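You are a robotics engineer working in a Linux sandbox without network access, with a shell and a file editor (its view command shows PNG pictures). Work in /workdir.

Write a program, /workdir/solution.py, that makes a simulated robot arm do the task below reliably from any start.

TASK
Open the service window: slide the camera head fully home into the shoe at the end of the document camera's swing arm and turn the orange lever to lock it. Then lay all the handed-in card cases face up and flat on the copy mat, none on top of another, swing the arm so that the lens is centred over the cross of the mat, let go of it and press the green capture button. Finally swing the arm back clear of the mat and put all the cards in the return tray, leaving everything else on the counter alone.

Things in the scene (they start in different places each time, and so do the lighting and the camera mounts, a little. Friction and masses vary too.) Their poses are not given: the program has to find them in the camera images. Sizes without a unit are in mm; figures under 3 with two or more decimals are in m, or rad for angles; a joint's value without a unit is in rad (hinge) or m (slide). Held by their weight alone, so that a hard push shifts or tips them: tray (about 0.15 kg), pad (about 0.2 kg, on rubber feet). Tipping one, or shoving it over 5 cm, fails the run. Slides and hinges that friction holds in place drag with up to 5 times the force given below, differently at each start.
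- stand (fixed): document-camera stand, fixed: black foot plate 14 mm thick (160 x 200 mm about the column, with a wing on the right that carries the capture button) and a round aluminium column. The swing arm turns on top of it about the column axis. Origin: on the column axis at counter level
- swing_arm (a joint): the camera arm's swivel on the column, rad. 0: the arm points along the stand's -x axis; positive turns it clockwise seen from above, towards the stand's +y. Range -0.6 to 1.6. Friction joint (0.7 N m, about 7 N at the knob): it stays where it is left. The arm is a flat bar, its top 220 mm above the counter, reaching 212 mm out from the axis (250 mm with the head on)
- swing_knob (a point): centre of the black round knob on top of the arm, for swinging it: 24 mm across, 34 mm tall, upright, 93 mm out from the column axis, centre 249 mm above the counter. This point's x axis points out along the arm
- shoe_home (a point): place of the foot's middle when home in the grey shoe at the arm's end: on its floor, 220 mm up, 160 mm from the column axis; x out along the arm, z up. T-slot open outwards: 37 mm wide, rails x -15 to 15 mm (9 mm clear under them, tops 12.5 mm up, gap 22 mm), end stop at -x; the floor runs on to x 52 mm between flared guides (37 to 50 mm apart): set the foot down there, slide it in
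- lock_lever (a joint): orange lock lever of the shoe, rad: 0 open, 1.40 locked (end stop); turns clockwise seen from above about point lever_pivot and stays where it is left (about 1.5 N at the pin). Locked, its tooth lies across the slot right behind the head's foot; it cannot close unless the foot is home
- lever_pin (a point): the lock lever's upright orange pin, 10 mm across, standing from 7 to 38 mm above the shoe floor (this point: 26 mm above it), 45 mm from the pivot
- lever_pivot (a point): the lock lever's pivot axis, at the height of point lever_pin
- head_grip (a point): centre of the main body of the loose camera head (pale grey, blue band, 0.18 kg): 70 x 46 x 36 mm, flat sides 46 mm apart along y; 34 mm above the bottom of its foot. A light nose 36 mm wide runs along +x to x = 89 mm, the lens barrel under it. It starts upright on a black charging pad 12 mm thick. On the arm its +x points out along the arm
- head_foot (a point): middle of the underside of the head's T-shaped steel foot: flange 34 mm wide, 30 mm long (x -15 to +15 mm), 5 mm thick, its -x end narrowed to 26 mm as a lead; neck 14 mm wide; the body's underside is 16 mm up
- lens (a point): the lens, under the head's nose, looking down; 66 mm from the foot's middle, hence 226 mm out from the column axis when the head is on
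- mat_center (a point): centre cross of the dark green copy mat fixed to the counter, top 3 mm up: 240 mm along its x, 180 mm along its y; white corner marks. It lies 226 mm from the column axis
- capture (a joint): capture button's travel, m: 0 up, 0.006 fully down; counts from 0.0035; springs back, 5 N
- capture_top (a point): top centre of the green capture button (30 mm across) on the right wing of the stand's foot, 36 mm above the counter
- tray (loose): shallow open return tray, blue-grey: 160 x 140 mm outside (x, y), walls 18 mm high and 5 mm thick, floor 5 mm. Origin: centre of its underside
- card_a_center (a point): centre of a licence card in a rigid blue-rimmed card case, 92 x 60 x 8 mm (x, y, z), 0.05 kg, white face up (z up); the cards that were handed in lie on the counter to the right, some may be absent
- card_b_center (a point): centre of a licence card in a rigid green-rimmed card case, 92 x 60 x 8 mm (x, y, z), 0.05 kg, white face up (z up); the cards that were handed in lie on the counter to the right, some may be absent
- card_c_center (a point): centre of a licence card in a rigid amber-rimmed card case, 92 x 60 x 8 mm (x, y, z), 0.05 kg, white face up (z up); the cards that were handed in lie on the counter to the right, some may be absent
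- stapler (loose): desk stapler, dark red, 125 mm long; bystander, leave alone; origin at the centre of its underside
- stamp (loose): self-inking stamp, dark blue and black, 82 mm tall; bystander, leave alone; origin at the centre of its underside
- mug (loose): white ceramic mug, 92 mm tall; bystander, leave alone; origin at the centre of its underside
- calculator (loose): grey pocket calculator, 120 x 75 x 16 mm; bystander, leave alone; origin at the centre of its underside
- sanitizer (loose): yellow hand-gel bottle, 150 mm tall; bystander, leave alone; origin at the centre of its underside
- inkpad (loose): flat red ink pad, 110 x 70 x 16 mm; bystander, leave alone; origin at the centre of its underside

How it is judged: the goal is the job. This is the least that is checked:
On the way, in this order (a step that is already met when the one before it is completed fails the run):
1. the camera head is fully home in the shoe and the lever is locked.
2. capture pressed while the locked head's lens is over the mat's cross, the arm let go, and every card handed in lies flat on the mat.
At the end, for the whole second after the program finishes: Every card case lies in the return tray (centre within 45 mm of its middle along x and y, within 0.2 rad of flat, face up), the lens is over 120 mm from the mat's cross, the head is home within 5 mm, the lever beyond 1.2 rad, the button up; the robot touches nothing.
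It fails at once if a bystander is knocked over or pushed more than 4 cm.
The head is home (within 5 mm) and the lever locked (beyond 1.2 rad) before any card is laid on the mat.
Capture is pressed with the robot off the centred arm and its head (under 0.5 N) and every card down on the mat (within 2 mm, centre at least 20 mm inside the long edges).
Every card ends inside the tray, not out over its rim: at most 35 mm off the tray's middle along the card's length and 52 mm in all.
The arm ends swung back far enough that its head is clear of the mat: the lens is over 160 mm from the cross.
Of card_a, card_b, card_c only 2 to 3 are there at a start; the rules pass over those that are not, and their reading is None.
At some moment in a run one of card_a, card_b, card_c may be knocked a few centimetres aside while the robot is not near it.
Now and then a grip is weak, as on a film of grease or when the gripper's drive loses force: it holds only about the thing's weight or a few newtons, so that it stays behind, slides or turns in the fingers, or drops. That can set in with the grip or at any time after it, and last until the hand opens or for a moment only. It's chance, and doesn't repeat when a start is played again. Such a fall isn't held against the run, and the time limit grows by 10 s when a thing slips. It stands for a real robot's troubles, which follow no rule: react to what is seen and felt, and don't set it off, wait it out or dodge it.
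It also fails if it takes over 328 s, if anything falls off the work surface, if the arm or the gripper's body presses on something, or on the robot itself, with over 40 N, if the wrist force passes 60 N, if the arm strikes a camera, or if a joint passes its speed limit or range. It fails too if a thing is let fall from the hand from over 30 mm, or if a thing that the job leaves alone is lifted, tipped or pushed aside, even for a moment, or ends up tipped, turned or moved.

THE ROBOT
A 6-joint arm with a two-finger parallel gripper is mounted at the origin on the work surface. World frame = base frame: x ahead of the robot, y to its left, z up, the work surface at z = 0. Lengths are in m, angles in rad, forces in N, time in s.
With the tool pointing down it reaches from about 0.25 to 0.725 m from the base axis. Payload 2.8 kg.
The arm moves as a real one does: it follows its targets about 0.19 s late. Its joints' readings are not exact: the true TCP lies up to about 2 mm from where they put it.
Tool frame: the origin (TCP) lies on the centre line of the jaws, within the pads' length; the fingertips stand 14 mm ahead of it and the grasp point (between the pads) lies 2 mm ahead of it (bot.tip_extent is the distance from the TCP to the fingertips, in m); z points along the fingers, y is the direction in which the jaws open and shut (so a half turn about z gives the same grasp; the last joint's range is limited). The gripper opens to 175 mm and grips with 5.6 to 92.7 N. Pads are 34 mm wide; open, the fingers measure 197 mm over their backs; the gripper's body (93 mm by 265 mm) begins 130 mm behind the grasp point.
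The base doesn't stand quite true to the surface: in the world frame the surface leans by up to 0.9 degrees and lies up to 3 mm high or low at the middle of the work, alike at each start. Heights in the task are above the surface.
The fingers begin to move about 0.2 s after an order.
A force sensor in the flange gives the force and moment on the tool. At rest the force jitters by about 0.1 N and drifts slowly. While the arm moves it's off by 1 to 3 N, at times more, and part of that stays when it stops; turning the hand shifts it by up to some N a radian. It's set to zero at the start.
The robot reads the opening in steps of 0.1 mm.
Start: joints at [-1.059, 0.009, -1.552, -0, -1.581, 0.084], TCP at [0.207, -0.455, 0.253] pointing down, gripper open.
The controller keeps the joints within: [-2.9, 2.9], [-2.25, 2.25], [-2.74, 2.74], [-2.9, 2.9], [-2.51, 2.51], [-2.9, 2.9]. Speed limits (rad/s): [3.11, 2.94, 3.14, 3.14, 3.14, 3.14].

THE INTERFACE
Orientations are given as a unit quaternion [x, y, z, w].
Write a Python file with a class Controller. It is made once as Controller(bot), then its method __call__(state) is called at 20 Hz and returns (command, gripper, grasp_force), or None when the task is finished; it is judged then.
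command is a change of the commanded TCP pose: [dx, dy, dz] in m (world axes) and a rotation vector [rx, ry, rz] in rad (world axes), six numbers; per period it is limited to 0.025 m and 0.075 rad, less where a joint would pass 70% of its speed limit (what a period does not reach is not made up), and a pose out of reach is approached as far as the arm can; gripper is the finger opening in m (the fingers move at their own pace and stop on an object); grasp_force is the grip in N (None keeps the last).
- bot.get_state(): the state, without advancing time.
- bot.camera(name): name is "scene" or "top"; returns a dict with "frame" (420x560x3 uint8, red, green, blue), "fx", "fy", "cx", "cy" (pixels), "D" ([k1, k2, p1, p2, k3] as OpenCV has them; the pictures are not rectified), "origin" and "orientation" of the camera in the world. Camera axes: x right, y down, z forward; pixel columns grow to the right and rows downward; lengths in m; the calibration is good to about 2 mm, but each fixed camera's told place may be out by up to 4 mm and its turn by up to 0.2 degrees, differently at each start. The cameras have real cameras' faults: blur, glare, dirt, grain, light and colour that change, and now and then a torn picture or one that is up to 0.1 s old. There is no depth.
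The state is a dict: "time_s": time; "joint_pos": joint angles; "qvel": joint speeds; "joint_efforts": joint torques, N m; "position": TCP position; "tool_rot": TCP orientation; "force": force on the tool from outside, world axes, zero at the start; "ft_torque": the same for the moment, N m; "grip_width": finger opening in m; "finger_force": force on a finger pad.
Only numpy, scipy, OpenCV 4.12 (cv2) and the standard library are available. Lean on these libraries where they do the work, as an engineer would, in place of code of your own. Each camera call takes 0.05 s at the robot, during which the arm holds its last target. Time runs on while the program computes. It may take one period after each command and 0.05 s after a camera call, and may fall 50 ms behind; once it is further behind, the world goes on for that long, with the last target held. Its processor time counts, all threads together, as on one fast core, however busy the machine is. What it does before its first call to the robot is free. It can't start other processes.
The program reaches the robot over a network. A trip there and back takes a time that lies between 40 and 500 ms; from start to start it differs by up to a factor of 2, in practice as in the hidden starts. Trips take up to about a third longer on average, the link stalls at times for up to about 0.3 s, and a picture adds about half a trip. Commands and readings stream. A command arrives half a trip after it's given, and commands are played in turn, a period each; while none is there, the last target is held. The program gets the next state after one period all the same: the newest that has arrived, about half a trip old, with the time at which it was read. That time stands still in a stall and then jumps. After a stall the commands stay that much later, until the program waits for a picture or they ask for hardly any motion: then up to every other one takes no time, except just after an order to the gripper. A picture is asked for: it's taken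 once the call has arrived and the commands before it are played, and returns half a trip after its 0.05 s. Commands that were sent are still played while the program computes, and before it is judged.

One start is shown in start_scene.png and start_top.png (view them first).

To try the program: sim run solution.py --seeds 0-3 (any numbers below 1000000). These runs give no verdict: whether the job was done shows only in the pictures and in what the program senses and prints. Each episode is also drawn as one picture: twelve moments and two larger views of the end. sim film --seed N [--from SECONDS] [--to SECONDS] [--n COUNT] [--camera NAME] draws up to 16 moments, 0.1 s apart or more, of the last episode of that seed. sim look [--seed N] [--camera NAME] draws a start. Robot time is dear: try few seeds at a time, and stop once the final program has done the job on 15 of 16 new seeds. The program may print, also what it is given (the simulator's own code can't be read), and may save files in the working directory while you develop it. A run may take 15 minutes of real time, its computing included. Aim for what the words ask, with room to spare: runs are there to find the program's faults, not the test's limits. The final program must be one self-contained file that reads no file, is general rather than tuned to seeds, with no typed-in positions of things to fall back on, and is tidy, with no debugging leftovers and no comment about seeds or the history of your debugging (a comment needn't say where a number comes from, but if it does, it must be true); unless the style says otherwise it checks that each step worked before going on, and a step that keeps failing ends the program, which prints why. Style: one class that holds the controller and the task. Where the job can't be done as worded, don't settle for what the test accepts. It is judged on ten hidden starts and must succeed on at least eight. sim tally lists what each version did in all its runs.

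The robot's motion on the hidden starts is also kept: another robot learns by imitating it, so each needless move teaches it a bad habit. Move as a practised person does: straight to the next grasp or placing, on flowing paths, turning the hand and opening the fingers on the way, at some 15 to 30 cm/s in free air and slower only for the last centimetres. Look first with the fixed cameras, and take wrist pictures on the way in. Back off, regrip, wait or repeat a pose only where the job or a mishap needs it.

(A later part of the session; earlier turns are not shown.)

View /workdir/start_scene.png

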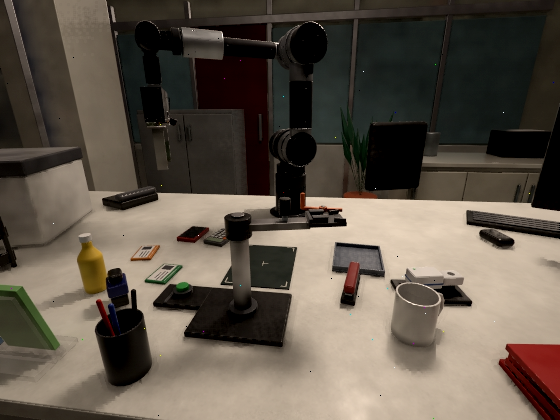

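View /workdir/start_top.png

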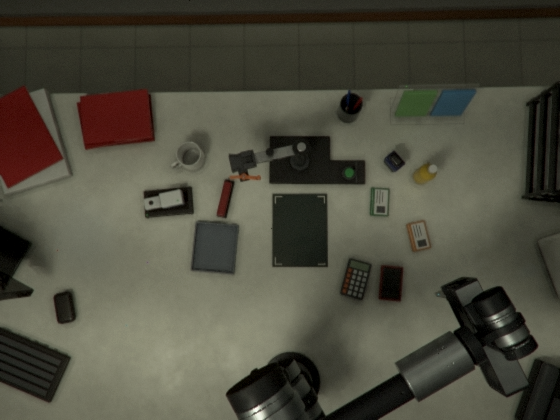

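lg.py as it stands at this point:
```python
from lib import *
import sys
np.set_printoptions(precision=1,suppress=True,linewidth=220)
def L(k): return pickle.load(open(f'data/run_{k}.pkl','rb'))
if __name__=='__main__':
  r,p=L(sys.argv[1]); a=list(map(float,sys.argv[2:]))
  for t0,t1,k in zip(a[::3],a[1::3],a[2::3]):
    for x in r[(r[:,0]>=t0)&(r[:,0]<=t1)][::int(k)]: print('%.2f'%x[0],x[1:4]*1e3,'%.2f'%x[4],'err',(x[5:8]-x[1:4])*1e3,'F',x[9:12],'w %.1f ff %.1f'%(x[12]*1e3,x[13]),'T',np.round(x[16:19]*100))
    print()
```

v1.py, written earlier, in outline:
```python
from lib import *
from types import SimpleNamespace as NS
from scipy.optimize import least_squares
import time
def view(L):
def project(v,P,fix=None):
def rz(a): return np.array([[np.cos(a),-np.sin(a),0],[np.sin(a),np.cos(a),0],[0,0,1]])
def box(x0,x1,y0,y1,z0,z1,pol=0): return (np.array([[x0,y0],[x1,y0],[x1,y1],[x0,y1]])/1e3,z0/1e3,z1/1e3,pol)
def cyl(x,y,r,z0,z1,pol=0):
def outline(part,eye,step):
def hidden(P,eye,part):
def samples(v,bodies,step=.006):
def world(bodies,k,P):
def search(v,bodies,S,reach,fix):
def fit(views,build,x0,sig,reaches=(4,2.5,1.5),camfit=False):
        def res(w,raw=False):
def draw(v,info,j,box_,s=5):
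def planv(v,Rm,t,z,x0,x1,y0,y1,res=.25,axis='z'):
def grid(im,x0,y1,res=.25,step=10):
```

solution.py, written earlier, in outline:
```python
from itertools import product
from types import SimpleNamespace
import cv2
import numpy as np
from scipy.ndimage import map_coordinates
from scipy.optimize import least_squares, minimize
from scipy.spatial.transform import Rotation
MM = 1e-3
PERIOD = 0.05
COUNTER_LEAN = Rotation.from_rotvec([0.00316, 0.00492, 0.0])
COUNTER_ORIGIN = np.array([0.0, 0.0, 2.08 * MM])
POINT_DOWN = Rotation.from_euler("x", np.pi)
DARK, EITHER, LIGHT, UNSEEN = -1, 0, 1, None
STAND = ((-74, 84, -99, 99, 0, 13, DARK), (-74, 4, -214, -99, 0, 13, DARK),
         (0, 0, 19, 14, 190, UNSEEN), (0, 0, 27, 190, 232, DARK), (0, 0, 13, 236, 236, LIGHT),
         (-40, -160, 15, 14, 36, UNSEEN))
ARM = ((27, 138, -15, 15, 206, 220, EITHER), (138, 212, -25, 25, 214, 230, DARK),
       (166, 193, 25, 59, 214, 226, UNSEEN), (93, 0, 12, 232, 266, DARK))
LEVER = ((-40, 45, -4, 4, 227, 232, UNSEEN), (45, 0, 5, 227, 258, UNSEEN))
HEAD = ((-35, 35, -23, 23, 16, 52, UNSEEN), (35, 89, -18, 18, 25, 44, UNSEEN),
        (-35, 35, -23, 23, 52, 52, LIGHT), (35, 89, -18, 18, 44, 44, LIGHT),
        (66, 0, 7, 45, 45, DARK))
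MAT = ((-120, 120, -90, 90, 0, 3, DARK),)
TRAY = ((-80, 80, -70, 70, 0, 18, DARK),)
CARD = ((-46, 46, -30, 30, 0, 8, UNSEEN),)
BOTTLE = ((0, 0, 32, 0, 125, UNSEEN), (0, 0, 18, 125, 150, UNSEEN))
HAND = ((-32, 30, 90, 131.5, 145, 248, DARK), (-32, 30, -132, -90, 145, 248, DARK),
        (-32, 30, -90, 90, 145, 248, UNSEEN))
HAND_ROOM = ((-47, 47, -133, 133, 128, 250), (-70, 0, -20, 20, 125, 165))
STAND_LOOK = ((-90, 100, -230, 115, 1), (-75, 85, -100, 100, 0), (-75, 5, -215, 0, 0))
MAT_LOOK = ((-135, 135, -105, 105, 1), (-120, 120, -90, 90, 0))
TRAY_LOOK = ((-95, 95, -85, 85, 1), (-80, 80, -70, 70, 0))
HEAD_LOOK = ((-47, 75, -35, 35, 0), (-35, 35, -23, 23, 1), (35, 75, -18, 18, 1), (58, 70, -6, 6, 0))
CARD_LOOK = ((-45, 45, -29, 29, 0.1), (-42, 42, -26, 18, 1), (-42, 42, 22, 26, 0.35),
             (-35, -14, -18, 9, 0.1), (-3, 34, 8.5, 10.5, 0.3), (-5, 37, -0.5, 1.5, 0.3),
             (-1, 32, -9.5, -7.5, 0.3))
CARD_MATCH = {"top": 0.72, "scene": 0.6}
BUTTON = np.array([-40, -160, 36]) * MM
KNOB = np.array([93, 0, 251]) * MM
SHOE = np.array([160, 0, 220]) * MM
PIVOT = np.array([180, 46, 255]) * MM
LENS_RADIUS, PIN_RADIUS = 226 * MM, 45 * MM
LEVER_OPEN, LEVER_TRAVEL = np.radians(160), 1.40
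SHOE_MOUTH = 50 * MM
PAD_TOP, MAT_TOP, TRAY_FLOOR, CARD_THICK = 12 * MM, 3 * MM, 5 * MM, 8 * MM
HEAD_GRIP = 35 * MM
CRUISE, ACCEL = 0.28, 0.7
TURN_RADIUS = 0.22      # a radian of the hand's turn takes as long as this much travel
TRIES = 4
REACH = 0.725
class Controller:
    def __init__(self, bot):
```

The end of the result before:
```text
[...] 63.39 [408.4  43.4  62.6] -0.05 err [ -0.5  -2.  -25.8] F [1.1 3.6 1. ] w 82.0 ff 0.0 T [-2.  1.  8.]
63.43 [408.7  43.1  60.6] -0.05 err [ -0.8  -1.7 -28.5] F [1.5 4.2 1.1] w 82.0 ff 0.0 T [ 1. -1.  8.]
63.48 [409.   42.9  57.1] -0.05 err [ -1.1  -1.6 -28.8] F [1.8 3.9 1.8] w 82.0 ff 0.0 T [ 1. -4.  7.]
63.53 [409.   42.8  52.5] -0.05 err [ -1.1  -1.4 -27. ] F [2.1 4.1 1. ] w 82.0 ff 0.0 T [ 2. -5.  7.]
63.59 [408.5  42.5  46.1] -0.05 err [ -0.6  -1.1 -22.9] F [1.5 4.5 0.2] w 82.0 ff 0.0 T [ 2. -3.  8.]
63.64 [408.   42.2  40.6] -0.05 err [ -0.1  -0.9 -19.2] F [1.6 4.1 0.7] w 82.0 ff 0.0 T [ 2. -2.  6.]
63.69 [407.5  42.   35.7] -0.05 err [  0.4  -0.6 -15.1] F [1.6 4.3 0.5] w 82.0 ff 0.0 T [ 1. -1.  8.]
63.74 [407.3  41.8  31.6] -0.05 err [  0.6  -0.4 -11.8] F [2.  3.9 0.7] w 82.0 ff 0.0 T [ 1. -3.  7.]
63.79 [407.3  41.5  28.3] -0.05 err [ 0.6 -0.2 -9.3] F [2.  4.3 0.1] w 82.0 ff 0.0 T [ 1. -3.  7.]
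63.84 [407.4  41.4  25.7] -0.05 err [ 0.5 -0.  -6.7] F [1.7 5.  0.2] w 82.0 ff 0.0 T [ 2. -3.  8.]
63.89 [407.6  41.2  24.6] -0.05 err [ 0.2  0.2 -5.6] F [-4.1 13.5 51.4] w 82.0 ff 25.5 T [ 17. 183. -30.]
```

```bash
cd /workdir; cat >> lg.py <<'E'
import solution as S
def restore(pic):
    t,n,r,k=pic
    class B:
        tip_extent=.014
        def camera(s,n): return r
    c=S.Controller(B())
    for a,v in k.items(): setattr(c,a,v)
    return c,c.look(n)
def side(c,v,frame,y,x0,x1,z0,z1,res=.25):
    X,Z=np.meshgrid(np.arange(x0,x1,res),np.arange(z1,z0,-res))
    uv=c.project(v,c.place(frame,np.dstack([X,X*0+y,Z])/1e3)).astype(np.float32)
    return cv2.remap(v.image**2*255,uv,None,cv2.INTER_CUBIC)
def plan(c,v,frame,z,x0,x1,y0,y1,res=.25):
    X,Y=np.meshgrid(np.arange(x0,x1,res),np.arange(y1,y0,-res))
    uv=c.project(v,c.place(frame,np.dstack([X,Y,X*0+z])/1e3)).astype(np.float32)
    return cv2.remap(v.image**2*255,uv,None,cv2.INTER_CUBIC)
E
cat > t2.py <<'E'
from lg import *
from v1 import grid
r,p=L('380180')
print([(i,round(q[0],1),q[1]) for i,q in enumerate(p)])
ims=[]
for i in (6,7,8):
    c,v=restore(p[i]); ims.append(grid(side(c,v,c.on_arm(S.SHOE),-23,-70,160,-25,75,.2),-70,75,.2))
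cv2.imwrite('pics/a.png',np.vstack(ims)[...,::-1])
ims=[]
for i,q in enumerate(p):
    if 44<q[0]<48:
        c,v=restore(q)
        if q[1]=='scene': ims.append(show(v.image**2*255,None,(200,130,340,270),5))
        else: ims.append(show(v.image**2*255,None,(220,140,360,280),5))
cv2.imwrite('pics/b.png',np.hstack(ims)[...,::-1])
E
python3 t2.py
```

View /workdir/pics/a.png

View /workdir/pics/b.png

```text
[(0, 0.0, 'top'), (1, 0.0, 'top'), (2, 0.0, 'top'), (3, 0.0, 'scene'), (4, 0.0, 'scene'), (5, 0.0, 'scene'), (6, 8.9, 'scene'), (7, 13.2, 'scene'), (8, 18.7, 'scene'), (9, 18.7, 'top'), (10, 21.5, 'scene'), (11, 22.2, 'top'), (12, 26.3, 'top'), (13, 28.9, 'scene'), (14, 29.8, 'top'), (15, 32.7, 'top'), (16, 34.6, 'scene'), (17, 35.3, 'top'), (18, 37.8, 'top'), (19, 41.4, 'top'), (20, 44.2, 'scene'), (21, 44.4, 'top'), (22, 47.8, 'top'), (23, 51.8, 'top'), (24, 54.5, 'scene'), (25, 54.6, 'top'), (26, 57.8, 'scene'), (27, 58.6, 'top'), (28, 61.5, 'top'), (29, 63.1, 'scene'), (30, 63.9, 'top')]
```

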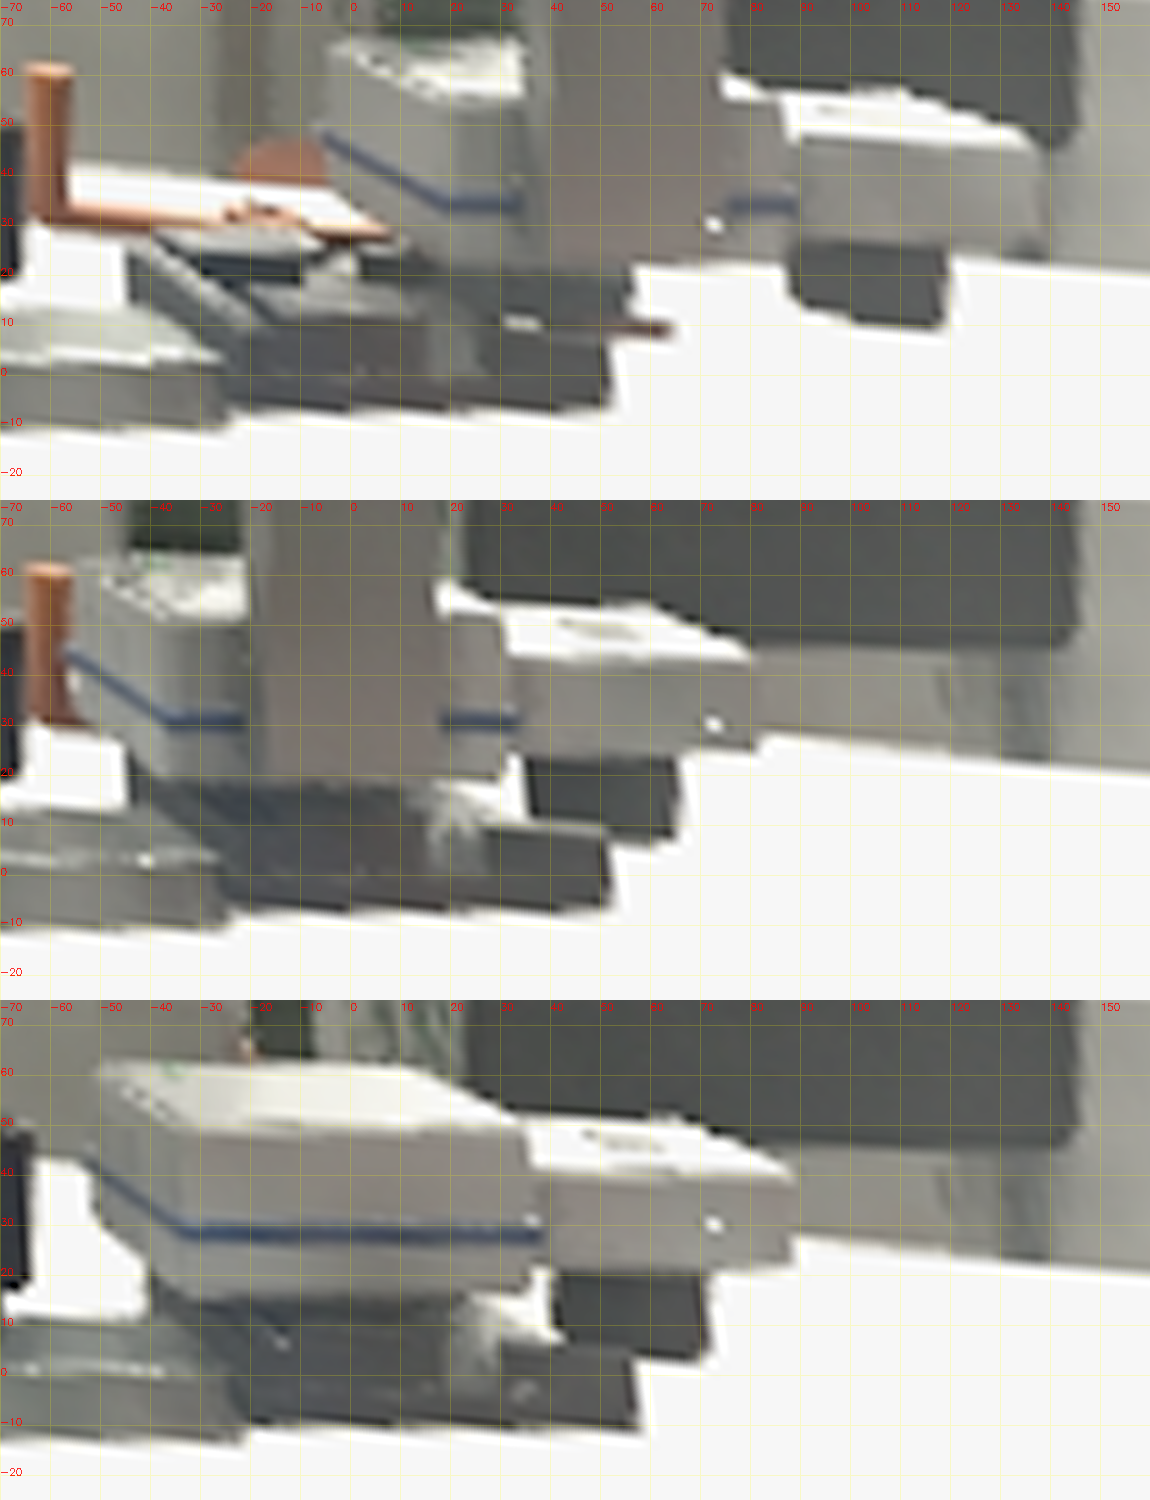

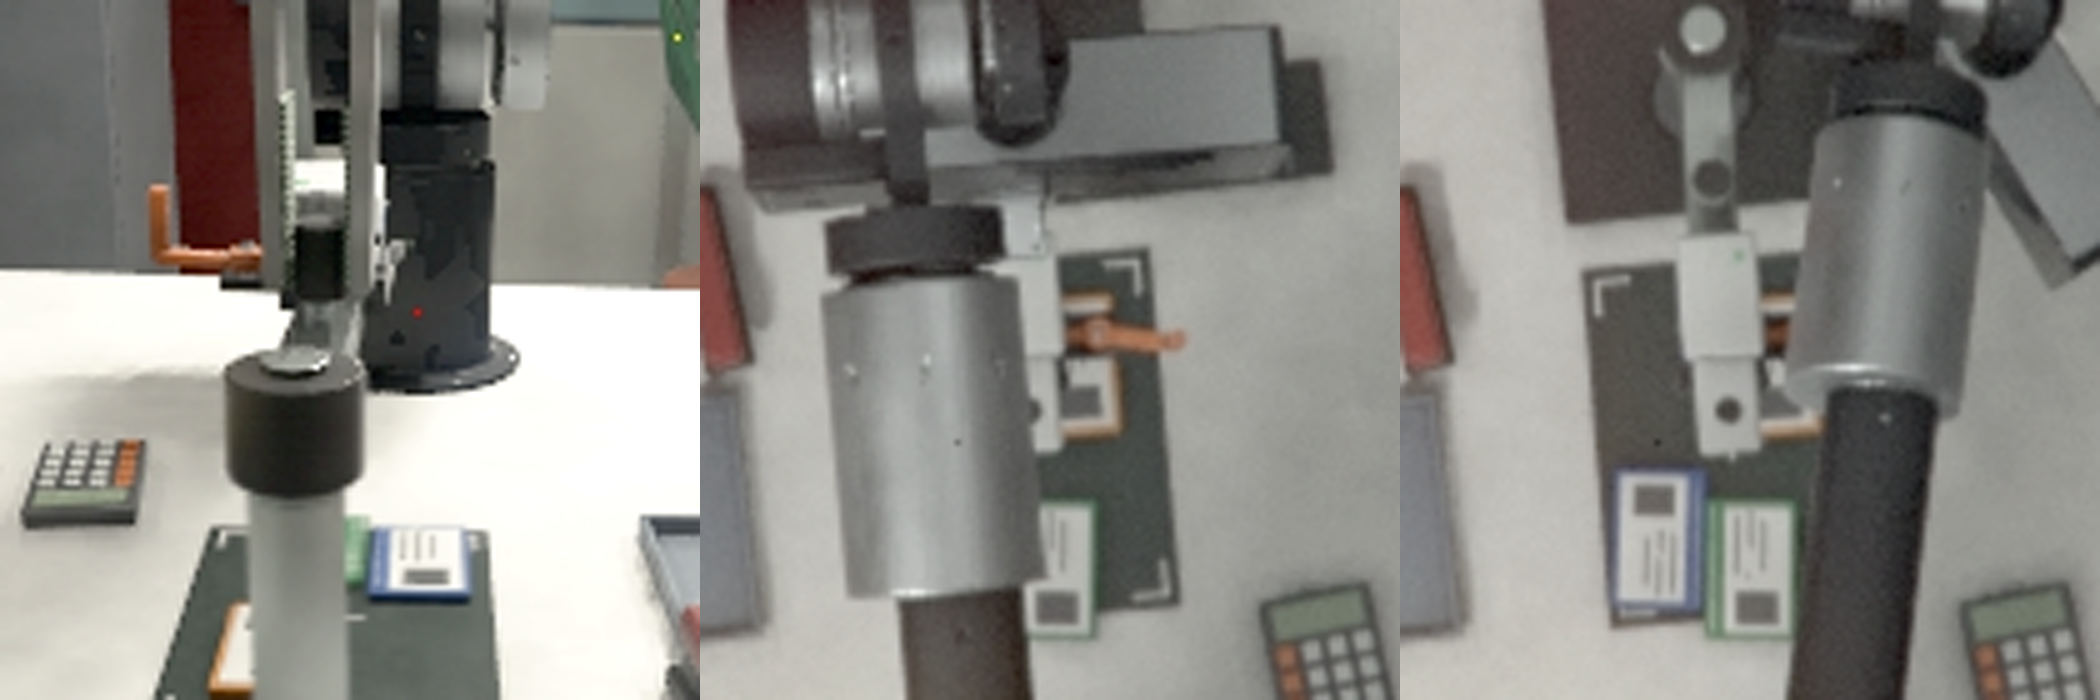

